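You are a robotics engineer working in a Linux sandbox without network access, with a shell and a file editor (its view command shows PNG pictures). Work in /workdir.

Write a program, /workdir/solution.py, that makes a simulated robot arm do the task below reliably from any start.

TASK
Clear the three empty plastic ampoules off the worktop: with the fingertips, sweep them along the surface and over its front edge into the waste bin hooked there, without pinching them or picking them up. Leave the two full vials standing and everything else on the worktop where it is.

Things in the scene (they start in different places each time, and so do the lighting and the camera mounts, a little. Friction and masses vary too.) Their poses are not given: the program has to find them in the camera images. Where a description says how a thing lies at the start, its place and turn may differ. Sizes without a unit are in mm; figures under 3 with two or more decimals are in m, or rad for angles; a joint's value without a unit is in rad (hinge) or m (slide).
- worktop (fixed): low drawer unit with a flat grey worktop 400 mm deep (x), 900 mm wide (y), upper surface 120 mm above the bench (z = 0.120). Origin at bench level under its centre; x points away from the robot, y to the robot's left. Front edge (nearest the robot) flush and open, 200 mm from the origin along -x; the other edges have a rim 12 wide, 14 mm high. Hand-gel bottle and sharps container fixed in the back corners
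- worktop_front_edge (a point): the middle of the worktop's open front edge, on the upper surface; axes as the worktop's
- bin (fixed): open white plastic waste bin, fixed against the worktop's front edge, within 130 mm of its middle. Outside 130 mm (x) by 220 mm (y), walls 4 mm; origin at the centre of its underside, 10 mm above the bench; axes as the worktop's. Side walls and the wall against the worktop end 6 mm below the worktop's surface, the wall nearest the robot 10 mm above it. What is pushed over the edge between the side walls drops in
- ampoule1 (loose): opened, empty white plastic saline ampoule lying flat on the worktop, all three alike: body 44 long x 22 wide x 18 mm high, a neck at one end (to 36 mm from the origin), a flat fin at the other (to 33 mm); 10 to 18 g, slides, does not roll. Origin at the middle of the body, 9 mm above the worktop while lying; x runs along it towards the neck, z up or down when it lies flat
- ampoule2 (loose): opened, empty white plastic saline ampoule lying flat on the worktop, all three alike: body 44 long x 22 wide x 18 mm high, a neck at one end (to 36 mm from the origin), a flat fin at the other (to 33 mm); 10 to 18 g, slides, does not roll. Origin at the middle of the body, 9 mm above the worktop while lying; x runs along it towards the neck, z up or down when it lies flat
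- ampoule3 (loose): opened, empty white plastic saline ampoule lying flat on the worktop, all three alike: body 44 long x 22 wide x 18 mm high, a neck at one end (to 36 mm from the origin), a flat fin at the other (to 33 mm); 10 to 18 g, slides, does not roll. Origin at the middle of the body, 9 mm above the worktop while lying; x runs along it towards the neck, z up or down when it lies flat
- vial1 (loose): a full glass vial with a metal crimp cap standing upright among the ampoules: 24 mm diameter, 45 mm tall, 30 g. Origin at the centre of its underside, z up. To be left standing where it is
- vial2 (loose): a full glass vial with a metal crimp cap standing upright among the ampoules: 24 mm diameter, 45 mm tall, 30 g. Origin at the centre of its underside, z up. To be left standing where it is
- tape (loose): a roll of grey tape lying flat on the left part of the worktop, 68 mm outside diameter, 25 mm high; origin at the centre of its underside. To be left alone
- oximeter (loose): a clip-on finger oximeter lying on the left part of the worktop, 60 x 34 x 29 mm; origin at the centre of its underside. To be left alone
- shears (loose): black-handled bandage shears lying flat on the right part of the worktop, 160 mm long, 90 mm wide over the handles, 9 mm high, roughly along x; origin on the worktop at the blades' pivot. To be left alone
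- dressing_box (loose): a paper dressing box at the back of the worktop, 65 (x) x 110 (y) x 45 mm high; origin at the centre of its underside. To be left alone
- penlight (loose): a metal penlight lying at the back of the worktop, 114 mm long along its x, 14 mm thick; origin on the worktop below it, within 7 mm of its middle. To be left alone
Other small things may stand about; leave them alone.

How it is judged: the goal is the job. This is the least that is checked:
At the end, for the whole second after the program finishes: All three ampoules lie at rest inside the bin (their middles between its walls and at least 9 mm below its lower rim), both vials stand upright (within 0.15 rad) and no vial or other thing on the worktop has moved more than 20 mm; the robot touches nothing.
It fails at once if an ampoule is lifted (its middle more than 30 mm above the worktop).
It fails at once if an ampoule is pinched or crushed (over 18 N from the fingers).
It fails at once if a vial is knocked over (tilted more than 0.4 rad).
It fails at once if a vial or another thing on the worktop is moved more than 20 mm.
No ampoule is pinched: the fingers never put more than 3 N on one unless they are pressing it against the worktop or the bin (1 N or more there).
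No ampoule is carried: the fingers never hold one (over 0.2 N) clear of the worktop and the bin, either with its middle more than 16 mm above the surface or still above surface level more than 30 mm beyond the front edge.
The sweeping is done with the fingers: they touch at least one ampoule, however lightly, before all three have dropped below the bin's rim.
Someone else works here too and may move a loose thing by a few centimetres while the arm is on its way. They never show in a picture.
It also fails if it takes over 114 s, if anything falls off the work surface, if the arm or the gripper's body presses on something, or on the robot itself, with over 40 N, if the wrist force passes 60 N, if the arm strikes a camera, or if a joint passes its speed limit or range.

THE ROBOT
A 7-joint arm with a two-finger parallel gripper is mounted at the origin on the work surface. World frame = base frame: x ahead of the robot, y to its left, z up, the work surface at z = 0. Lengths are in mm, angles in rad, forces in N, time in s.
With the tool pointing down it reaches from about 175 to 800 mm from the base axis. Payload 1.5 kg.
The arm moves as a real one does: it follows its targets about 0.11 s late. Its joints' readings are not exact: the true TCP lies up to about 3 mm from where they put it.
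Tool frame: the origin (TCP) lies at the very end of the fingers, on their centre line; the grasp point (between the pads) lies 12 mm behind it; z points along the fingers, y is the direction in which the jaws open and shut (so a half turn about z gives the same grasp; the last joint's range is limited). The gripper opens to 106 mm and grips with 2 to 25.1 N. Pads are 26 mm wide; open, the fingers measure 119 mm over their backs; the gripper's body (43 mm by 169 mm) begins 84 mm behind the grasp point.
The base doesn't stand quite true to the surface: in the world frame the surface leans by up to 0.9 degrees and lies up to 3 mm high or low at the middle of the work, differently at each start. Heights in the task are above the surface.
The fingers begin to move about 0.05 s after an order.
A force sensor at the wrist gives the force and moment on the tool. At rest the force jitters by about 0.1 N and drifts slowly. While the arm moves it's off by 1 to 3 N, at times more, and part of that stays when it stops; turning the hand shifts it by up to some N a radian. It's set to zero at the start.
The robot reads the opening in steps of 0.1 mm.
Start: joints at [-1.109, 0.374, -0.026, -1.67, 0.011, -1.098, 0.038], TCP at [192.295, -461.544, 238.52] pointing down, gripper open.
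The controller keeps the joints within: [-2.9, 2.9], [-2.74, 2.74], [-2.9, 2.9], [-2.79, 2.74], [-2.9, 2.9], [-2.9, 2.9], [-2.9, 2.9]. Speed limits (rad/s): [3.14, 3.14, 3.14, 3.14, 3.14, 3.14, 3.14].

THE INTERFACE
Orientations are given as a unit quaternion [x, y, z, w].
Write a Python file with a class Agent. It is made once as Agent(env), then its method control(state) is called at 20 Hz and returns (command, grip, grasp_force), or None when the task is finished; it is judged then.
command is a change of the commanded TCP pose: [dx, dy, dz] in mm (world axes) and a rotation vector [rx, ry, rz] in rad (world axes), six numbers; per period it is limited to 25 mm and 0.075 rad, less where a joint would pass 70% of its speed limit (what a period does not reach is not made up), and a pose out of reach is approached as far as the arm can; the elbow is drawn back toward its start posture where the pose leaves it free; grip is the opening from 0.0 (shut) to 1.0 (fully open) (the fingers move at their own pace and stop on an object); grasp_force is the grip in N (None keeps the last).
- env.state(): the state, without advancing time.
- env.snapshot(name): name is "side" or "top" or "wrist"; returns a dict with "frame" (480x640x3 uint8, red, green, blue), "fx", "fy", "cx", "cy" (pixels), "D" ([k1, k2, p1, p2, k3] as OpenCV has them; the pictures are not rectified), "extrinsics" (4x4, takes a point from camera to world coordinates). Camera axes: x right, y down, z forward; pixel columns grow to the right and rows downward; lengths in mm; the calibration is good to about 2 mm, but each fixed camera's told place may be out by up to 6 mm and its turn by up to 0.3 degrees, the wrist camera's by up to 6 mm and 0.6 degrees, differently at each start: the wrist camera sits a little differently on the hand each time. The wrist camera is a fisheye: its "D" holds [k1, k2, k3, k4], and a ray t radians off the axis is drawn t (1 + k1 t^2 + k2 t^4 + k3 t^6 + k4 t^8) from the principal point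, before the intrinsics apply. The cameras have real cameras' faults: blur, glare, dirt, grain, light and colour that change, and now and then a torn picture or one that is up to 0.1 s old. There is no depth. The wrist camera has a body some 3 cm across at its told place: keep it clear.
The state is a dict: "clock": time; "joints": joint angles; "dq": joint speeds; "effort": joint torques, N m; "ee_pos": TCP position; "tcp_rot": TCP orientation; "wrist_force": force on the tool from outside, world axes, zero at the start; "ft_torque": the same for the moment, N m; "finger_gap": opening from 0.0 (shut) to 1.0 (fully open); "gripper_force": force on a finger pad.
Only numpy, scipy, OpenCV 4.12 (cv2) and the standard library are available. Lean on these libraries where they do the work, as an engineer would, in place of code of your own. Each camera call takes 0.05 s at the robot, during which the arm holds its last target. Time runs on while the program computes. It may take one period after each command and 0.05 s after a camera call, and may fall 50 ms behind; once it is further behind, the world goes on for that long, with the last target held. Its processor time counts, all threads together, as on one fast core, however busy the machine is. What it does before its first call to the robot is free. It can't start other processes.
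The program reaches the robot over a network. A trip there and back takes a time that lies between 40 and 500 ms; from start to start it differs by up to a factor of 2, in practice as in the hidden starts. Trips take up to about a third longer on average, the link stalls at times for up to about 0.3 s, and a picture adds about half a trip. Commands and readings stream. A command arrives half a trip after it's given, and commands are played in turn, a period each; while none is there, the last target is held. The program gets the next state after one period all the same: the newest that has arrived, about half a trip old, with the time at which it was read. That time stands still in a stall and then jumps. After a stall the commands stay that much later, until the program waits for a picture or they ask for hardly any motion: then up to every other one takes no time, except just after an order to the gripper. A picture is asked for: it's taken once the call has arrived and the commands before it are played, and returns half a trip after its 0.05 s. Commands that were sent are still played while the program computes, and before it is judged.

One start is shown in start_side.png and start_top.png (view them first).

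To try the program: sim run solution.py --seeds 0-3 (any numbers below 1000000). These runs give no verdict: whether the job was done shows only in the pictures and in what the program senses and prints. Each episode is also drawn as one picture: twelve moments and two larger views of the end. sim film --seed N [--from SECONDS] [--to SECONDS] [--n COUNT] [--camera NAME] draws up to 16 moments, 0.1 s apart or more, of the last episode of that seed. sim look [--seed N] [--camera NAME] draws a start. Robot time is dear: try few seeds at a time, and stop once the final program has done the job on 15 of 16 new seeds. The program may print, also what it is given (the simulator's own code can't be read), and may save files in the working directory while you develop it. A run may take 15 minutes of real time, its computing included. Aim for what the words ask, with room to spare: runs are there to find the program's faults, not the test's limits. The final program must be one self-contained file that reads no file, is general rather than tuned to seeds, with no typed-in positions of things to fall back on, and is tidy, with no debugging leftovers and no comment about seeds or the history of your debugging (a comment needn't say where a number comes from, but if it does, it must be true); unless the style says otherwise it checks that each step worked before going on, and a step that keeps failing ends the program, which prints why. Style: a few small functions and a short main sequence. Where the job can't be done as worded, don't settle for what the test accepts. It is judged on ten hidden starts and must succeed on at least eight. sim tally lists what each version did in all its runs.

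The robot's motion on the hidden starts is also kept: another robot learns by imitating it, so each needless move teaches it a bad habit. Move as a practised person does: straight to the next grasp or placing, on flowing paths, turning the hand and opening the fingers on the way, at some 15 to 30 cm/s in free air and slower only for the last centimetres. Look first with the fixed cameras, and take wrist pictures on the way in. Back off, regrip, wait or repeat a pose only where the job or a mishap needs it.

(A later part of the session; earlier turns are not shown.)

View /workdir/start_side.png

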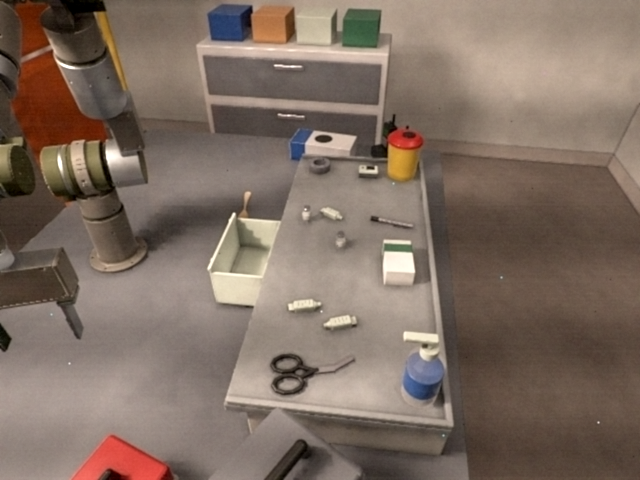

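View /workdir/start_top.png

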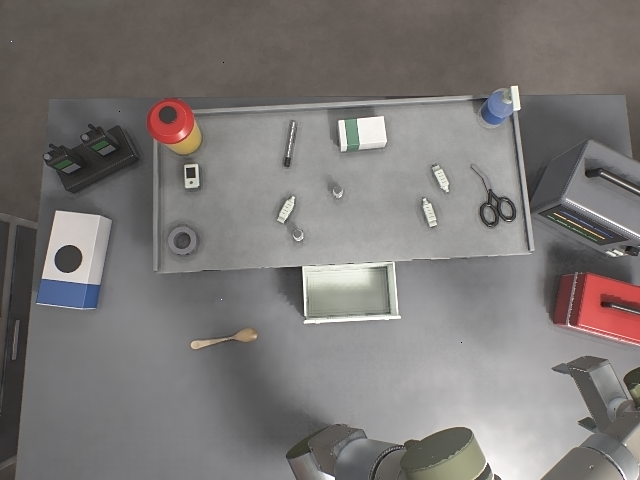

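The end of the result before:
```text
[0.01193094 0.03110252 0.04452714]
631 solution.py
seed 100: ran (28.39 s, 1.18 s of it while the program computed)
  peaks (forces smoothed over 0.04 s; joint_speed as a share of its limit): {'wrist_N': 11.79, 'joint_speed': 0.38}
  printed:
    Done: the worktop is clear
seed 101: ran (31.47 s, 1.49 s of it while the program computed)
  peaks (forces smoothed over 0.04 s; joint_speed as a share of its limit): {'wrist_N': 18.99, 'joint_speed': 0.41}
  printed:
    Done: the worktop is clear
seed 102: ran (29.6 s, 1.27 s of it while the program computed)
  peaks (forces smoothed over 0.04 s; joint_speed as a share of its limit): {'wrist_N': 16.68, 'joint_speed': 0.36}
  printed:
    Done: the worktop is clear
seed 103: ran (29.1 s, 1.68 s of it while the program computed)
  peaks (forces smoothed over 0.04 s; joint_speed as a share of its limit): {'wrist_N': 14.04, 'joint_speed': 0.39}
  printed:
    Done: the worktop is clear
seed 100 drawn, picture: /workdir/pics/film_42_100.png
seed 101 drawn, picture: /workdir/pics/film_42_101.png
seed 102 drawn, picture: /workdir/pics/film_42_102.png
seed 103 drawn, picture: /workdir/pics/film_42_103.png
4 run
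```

```bash
cd /workdir; sim film --seed 100 --camera top --n 2; sim film --seed 100 --from 6 --to 11 --n 16 --camera wrist; python3 -c "
import cv2,glob,os
for f in sorted(glob.glob('pics/*'),key=os.path.getmtime)[-3:]: print(f,cv2.imread(f).shape)"
```

```text
picture: /workdir/pics/part_0_100.png
picture: /workdir/pics/part_1_100.png
pics/film_42_103.png (1125, 1200, 3)
pics/part_0_100.png (450, 1200, 3)
pics/part_1_100.png (900, 1200, 3)
```

View /workdir/pics/part_0_100.png

View /workdir/pics/part_1_100.png

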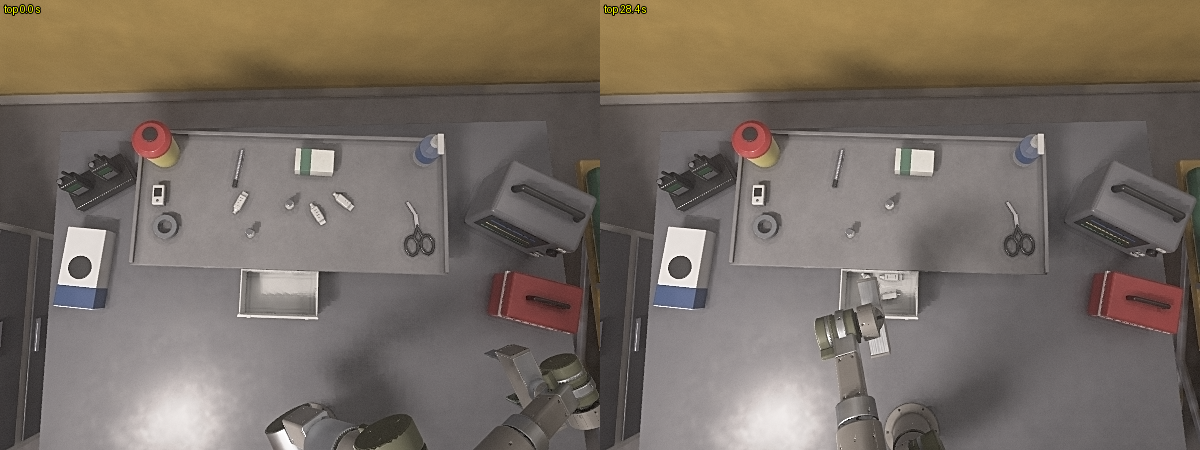

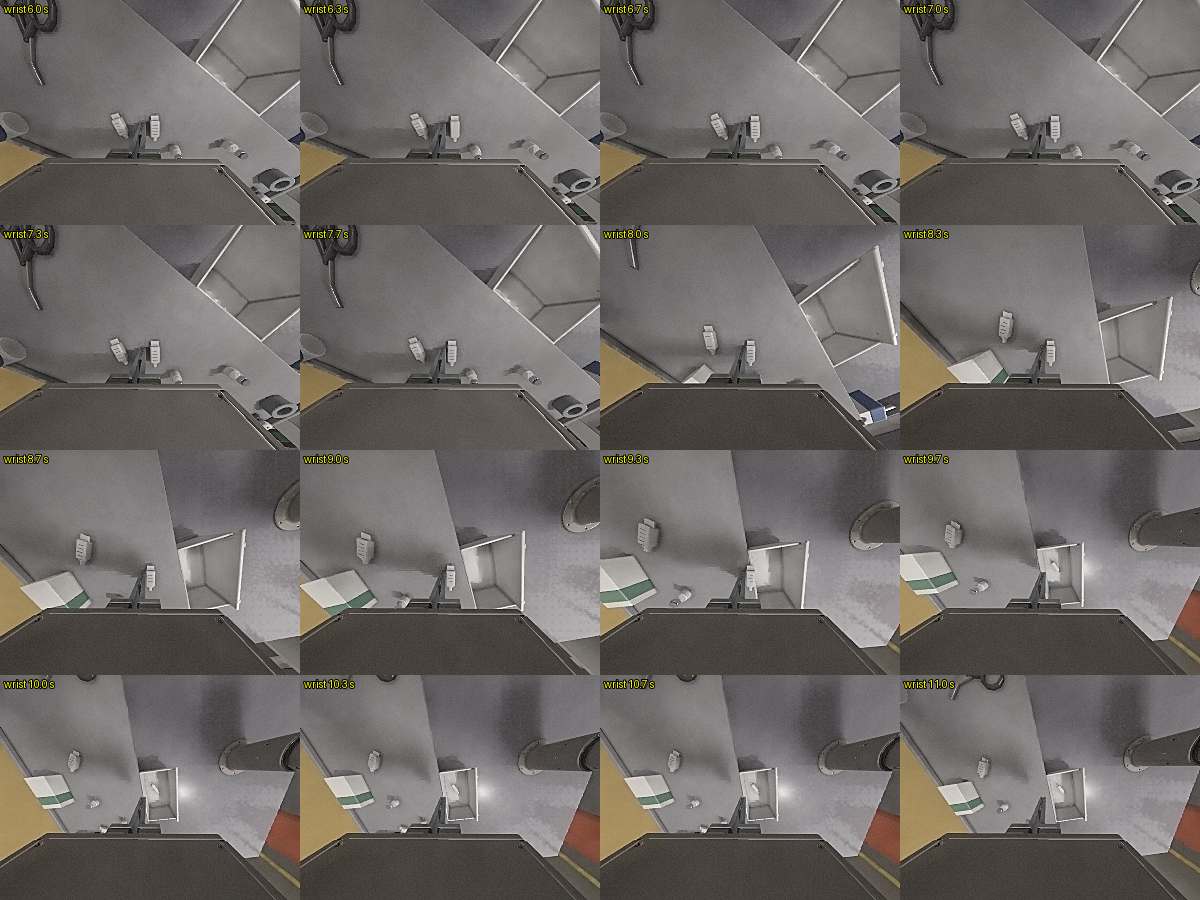

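```bash
cd /workdir; sim run solution.py --seeds 104-109 | grep -v drawn; sim run solution.py --seeds 110-115 | grep -v drawn
cat > dev/sheet.py <<'E'
import subprocess,sys,cv2,glob,os,numpy as np
rows=[]
for s in map(int,sys.argv[1:]):
    f=subprocess.check_output(f'sim film --seed {s} --camera top --n 2',shell=True,text=True).split()[-1]
    im=cv2.imread(f); a,b=im[90:350,100:520],im[90:350,700:1120]
    d=np.clip(cv2.absdiff(a,b).astype(int)*3,0,255).astype('u1')
    w=cv2.imread(max(glob.glob(f'pics/film_*_{s}.png'),key=os.path.getmtime))[675:1000,:600]
    r=np.hstack([a,b,d,cv2.resize(w,(480,260))]); cv2.putText(r,str(s),(5,250),0,.8,(0,255,255),2); rows.append(r)
for g in range(0,len(rows),8): cv2.imwrite(f'pics/sheet{g//8}.png',np.vstack(rows[g:g+8]))
E
python3 dev/sheet.py $(seq 100 115)
```

View /workdir/pics/sheet0.png

View /workdir/pics/sheet1.png

```text
seed 104: ran (29.1 s, 1.35 s of it while the program computed)
  peaks (forces smoothed over 0.04 s; joint_speed as a share of its limit): {'wrist_N': 14.27, 'joint_speed': 0.37}
  printed:
    Done: the worktop is clear
seed 105: ran (27.1 s, 1.11 s of it while the program computed)
  peaks (forces smoothed over 0.04 s; joint_speed as a share of its limit): {'wrist_N': 13.72, 'joint_speed': 0.44}
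  printed:
    Done: the worktop is clear
seed 106: ran (26.24 s, 1.23 s of it while the program computed)
  peaks (forces smoothed over 0.04 s; joint_speed as a share of its limit): {'wrist_N': 14.9, 'joint_speed': 0.48}
  printed:
    Done: the worktop is clear
seed 107: ran (29.07 s, 1.57 s of it while the program computed)
  peaks (forces smoothed over 0.04 s; joint_speed as a share of its limit): {'wrist_N': 16.38, 'joint_speed': 0.31}
  printed:
    Done: the worktop is clear
seed 108: ran (27.66 s, 1.29 s of it while the program computed)
  peaks (forces smoothed over 0.04 s; joint_speed as a share of its limit): {'wrist_N': 13.4, 'joint_speed': 0.45}
  printed:
    Done: the worktop is clear
seed 109: ran (29.28 s, 1.48 s of it while the program computed)
  peaks (forces smoothed over 0.04 s; joint_speed as a share of its limit): {'wrist_N': 12.48, 'joint_speed': 0.42}
  printed:
    Done: the worktop is clear
6 run
seed 110: ran (30.78 s, 1.57 s of it while the program computed)
  peaks (forces smoothed over 0.04 s; joint_speed as a share of its limit): {'wrist_N': 14.38, 'joint_speed': 0.41}
  printed:
    Done: the worktop is clear
seed 111: ran (47.48 s, 1.87 s of it while the program computed)
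  peaks (forces smoothed over 0.04 s; joint_speed as a share of its limit): {'wrist_N': 11.16, 'joint_speed': 0.39}
  printed:
    Mishap: the ampoule slipped off the fingers
    Done: the worktop is clear
seed 112: ran (28.87 s, 1.21 s of it while the program computed)
  peaks (forces smoothed over 0.04 s; joint_speed as a share of its limit): {'wrist_N': 18.71, 'joint_speed': 0.37}
  printed:
    Done: the worktop is clear
seed 113: ran (26.87 s, 1.18 s of it while the program computed)
  peaks (forces smoothed over 0.04 s; joint_speed as a share of its limit): {'wrist_N': 12.0, 'joint_speed': 0.45}
  printed:
    Done: the worktop is clear
seed 114: ran (32.6 s, 1.79 s of it while the program computed)
  peaks (forces smoothed over 0.04 s; joint_speed as a share of its limit): {'wrist_N': 13.53, 'joint_speed': 0.39}
  printed:
    Done: the worktop is clear
seed 115: ran (28.75 s, 1.37 s of it while the program computed)
  peaks (forces smoothed over 0.04 s; joint_speed as a share of its limit): {'wrist_N': 10.21, 'joint_speed': 0.42}
  printed:
    Done: the worktop is clear
6 run
```

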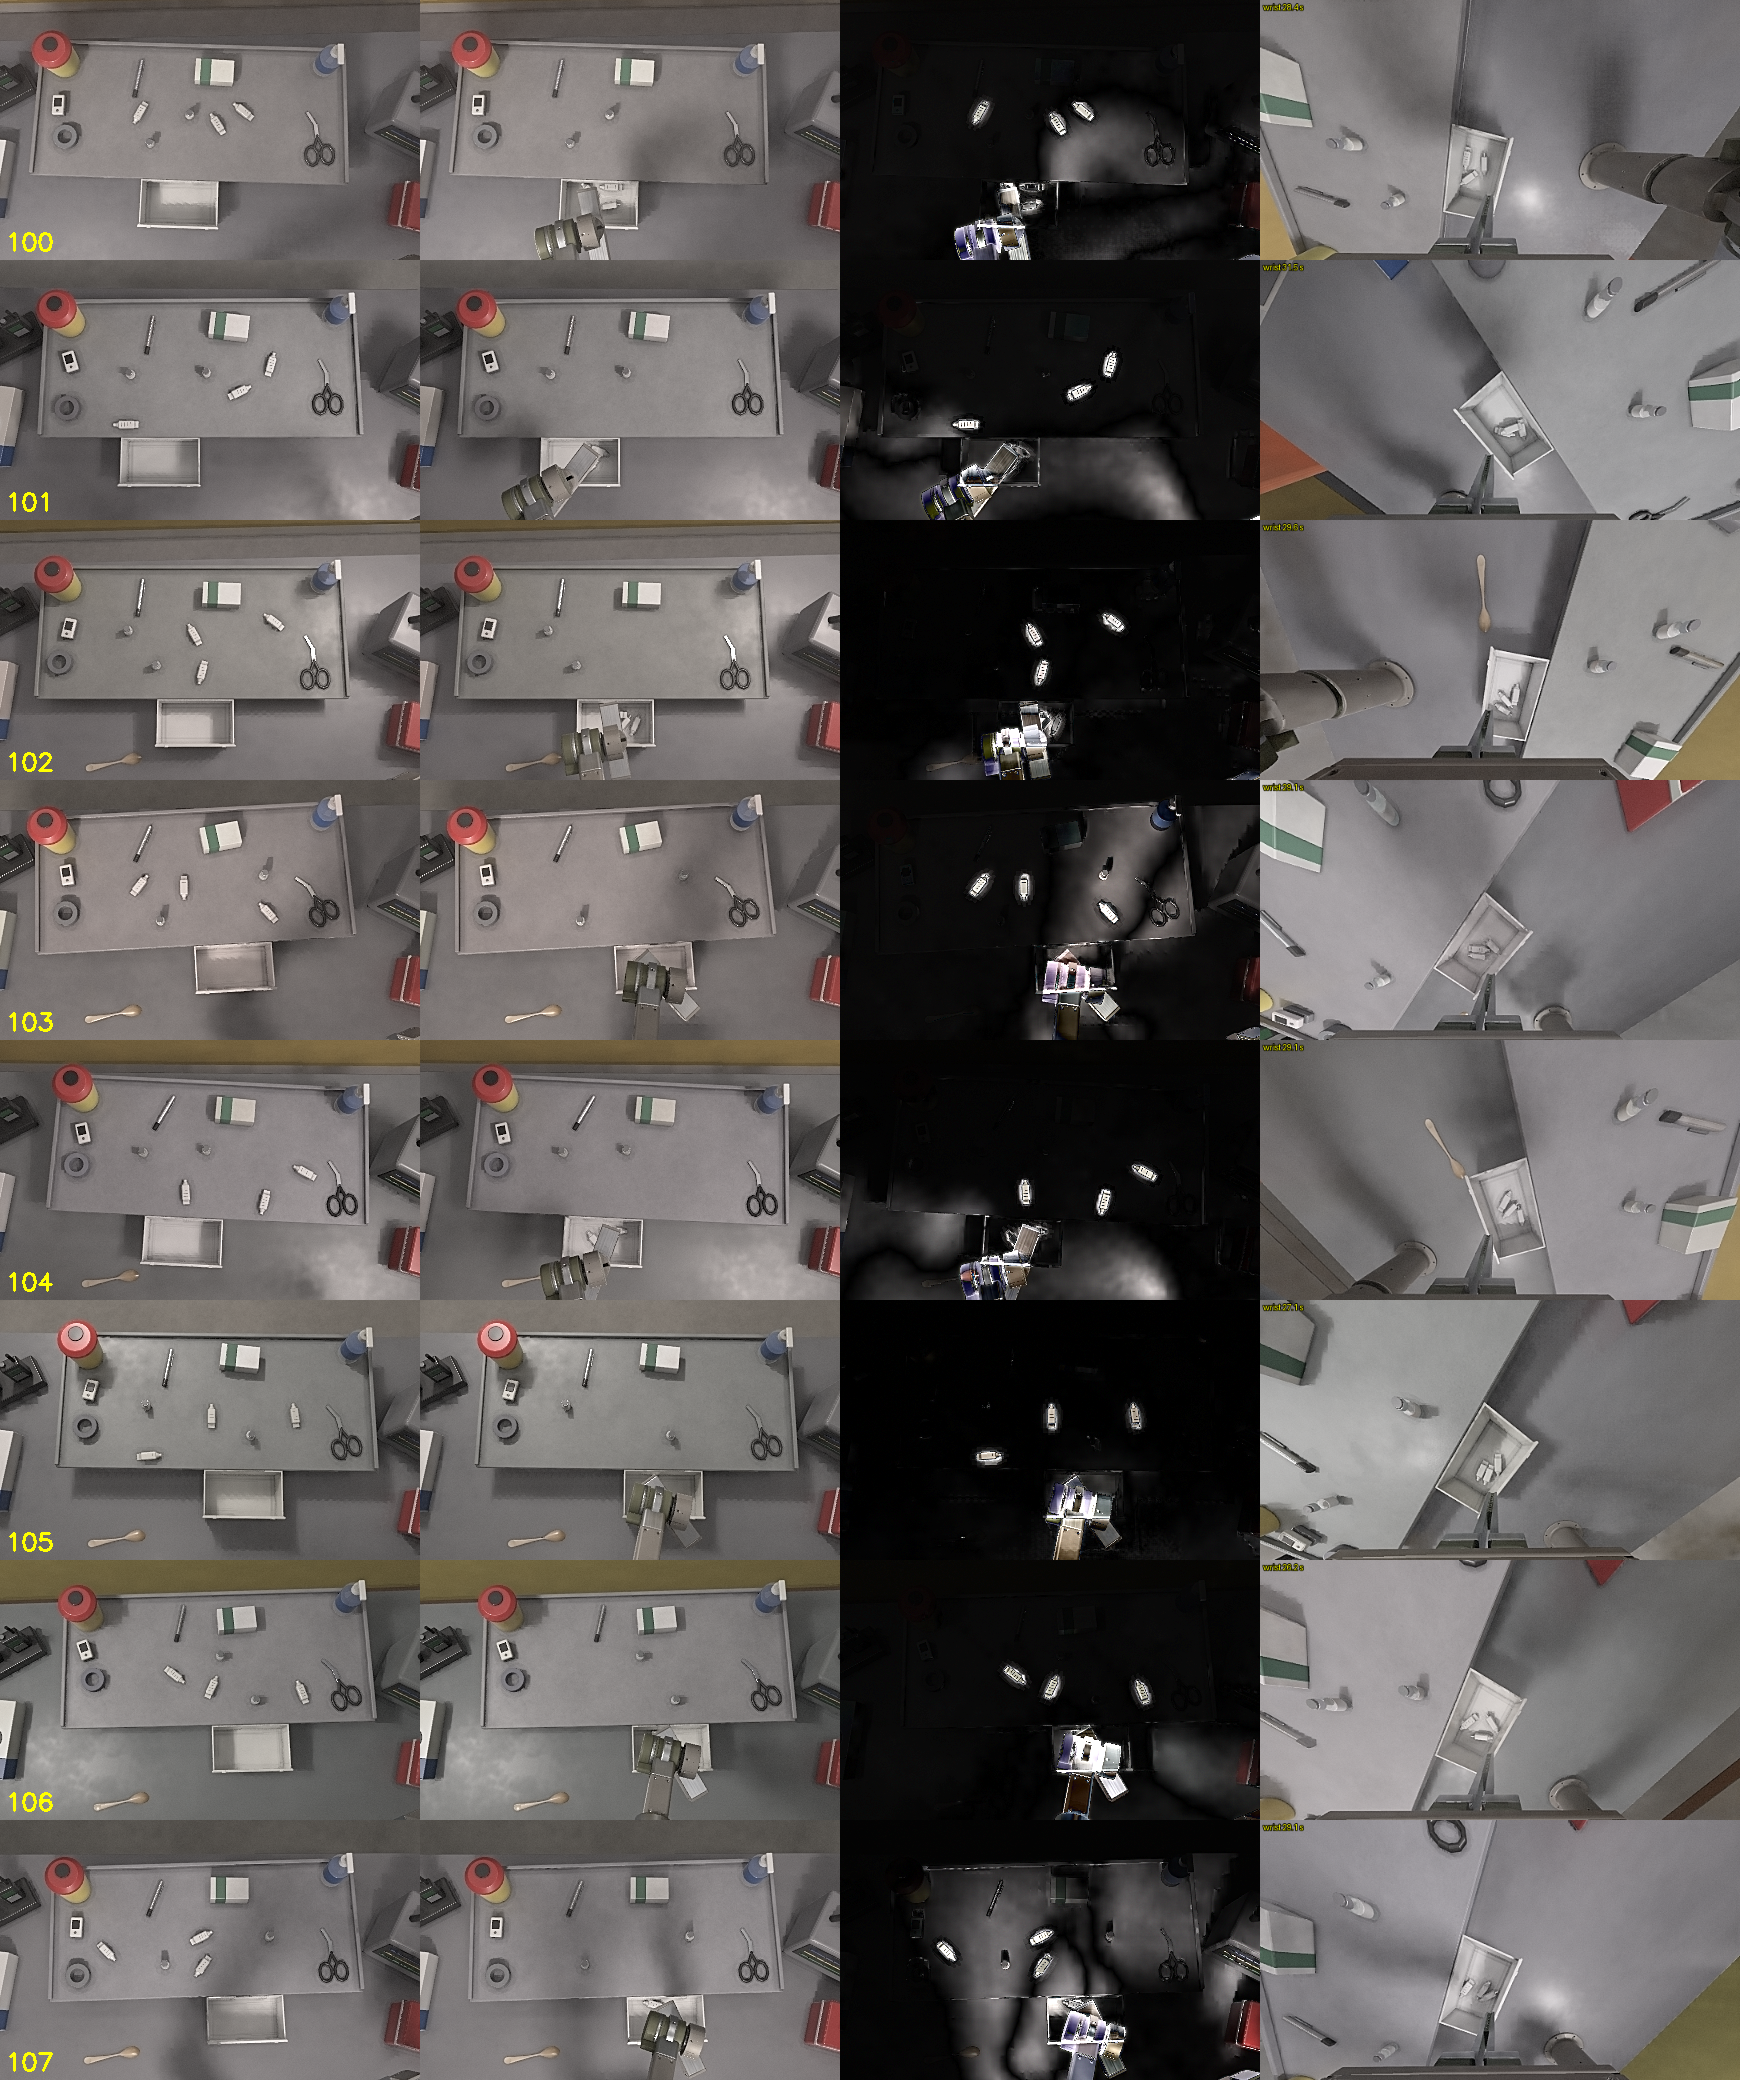

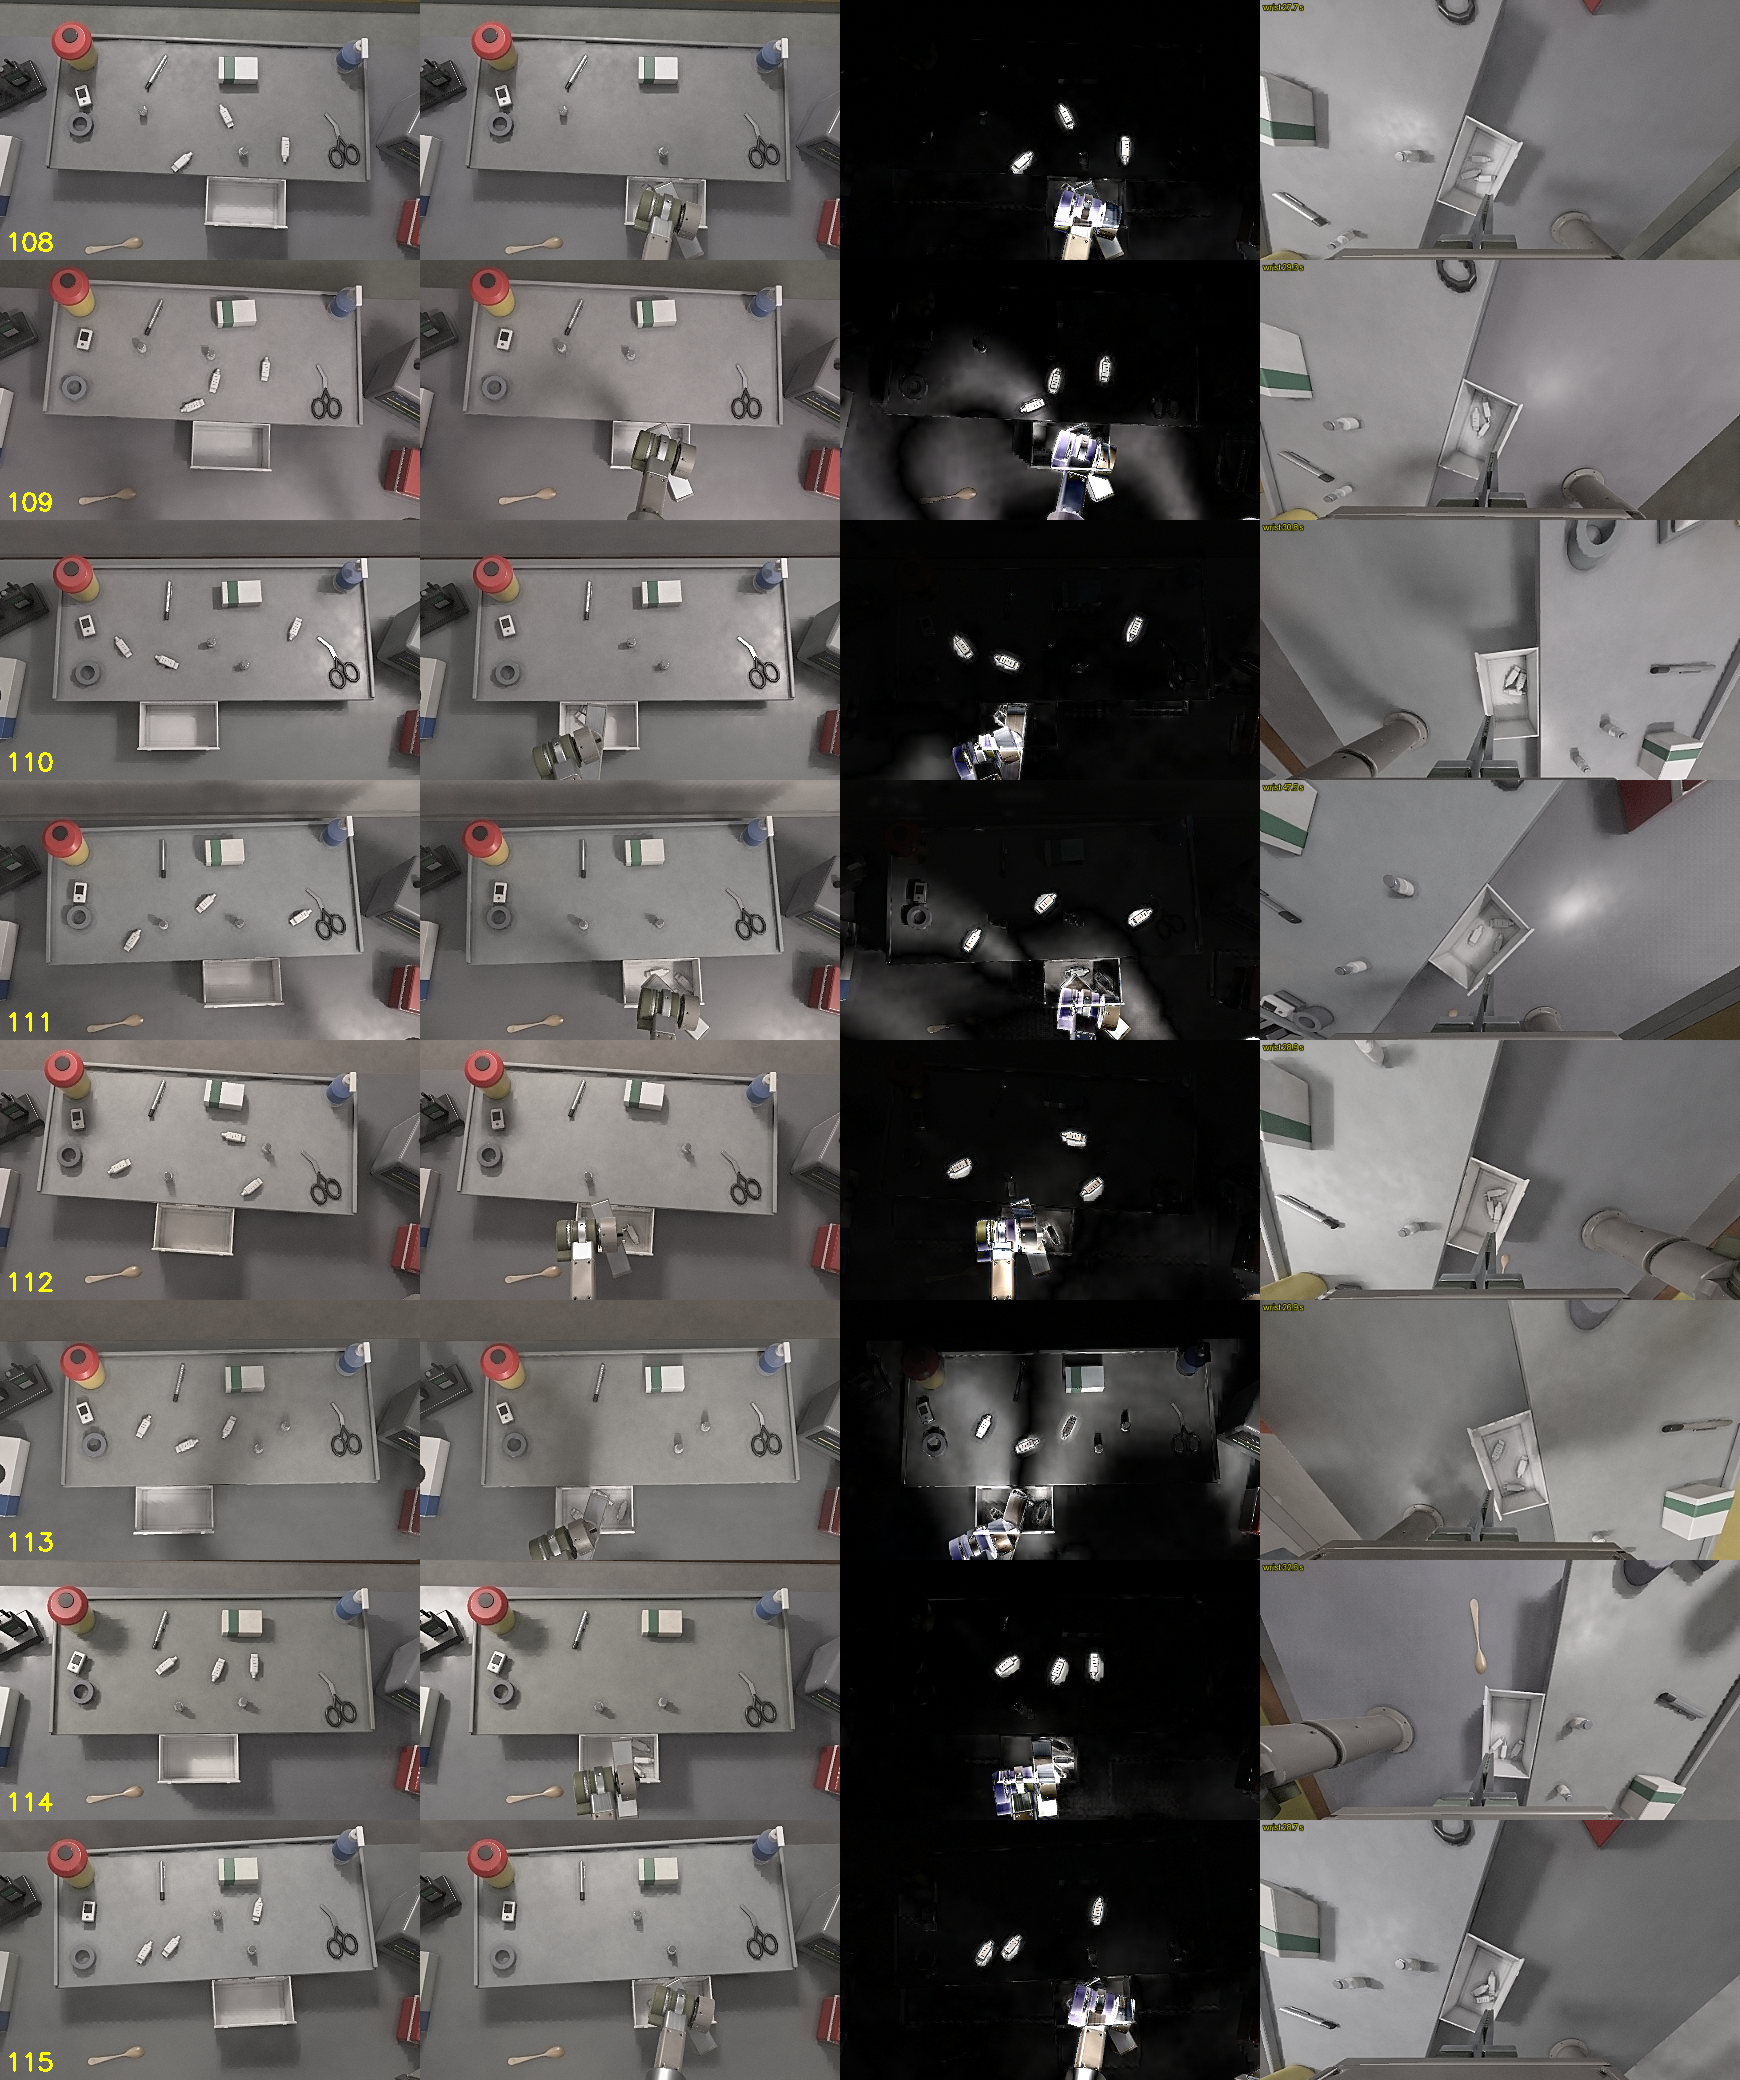

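```bash
cd /workdir; cp $(sim film --seed 111 --camera side --n 16 --from 3 --to 33 | awk '{print $2}') pics/c.png
python3 - <<'E'
import cv2,glob,os,numpy as np
t=[cv2.resize(cv2.imread(max(glob.glob(f'pics/film_*_{s}.png'),key=os.path.getmtime))[805:975,210:390],(400,378),interpolation=cv2.INTER_CUBIC) for s in range(100,116)]
cv2.imwrite('pics/a.png',np.vstack([np.hstack(t[i:i+4]) for i in range(0,16,4)]))
E
cp $(sim film --seed 111 --camera wrist --n 16 --from 3 --to 33 | awk '{print $2}') pics/b.png
```

View /workdir/pics/a.png

View /workdir/pics/c.png

View /workdir/pics/b.png

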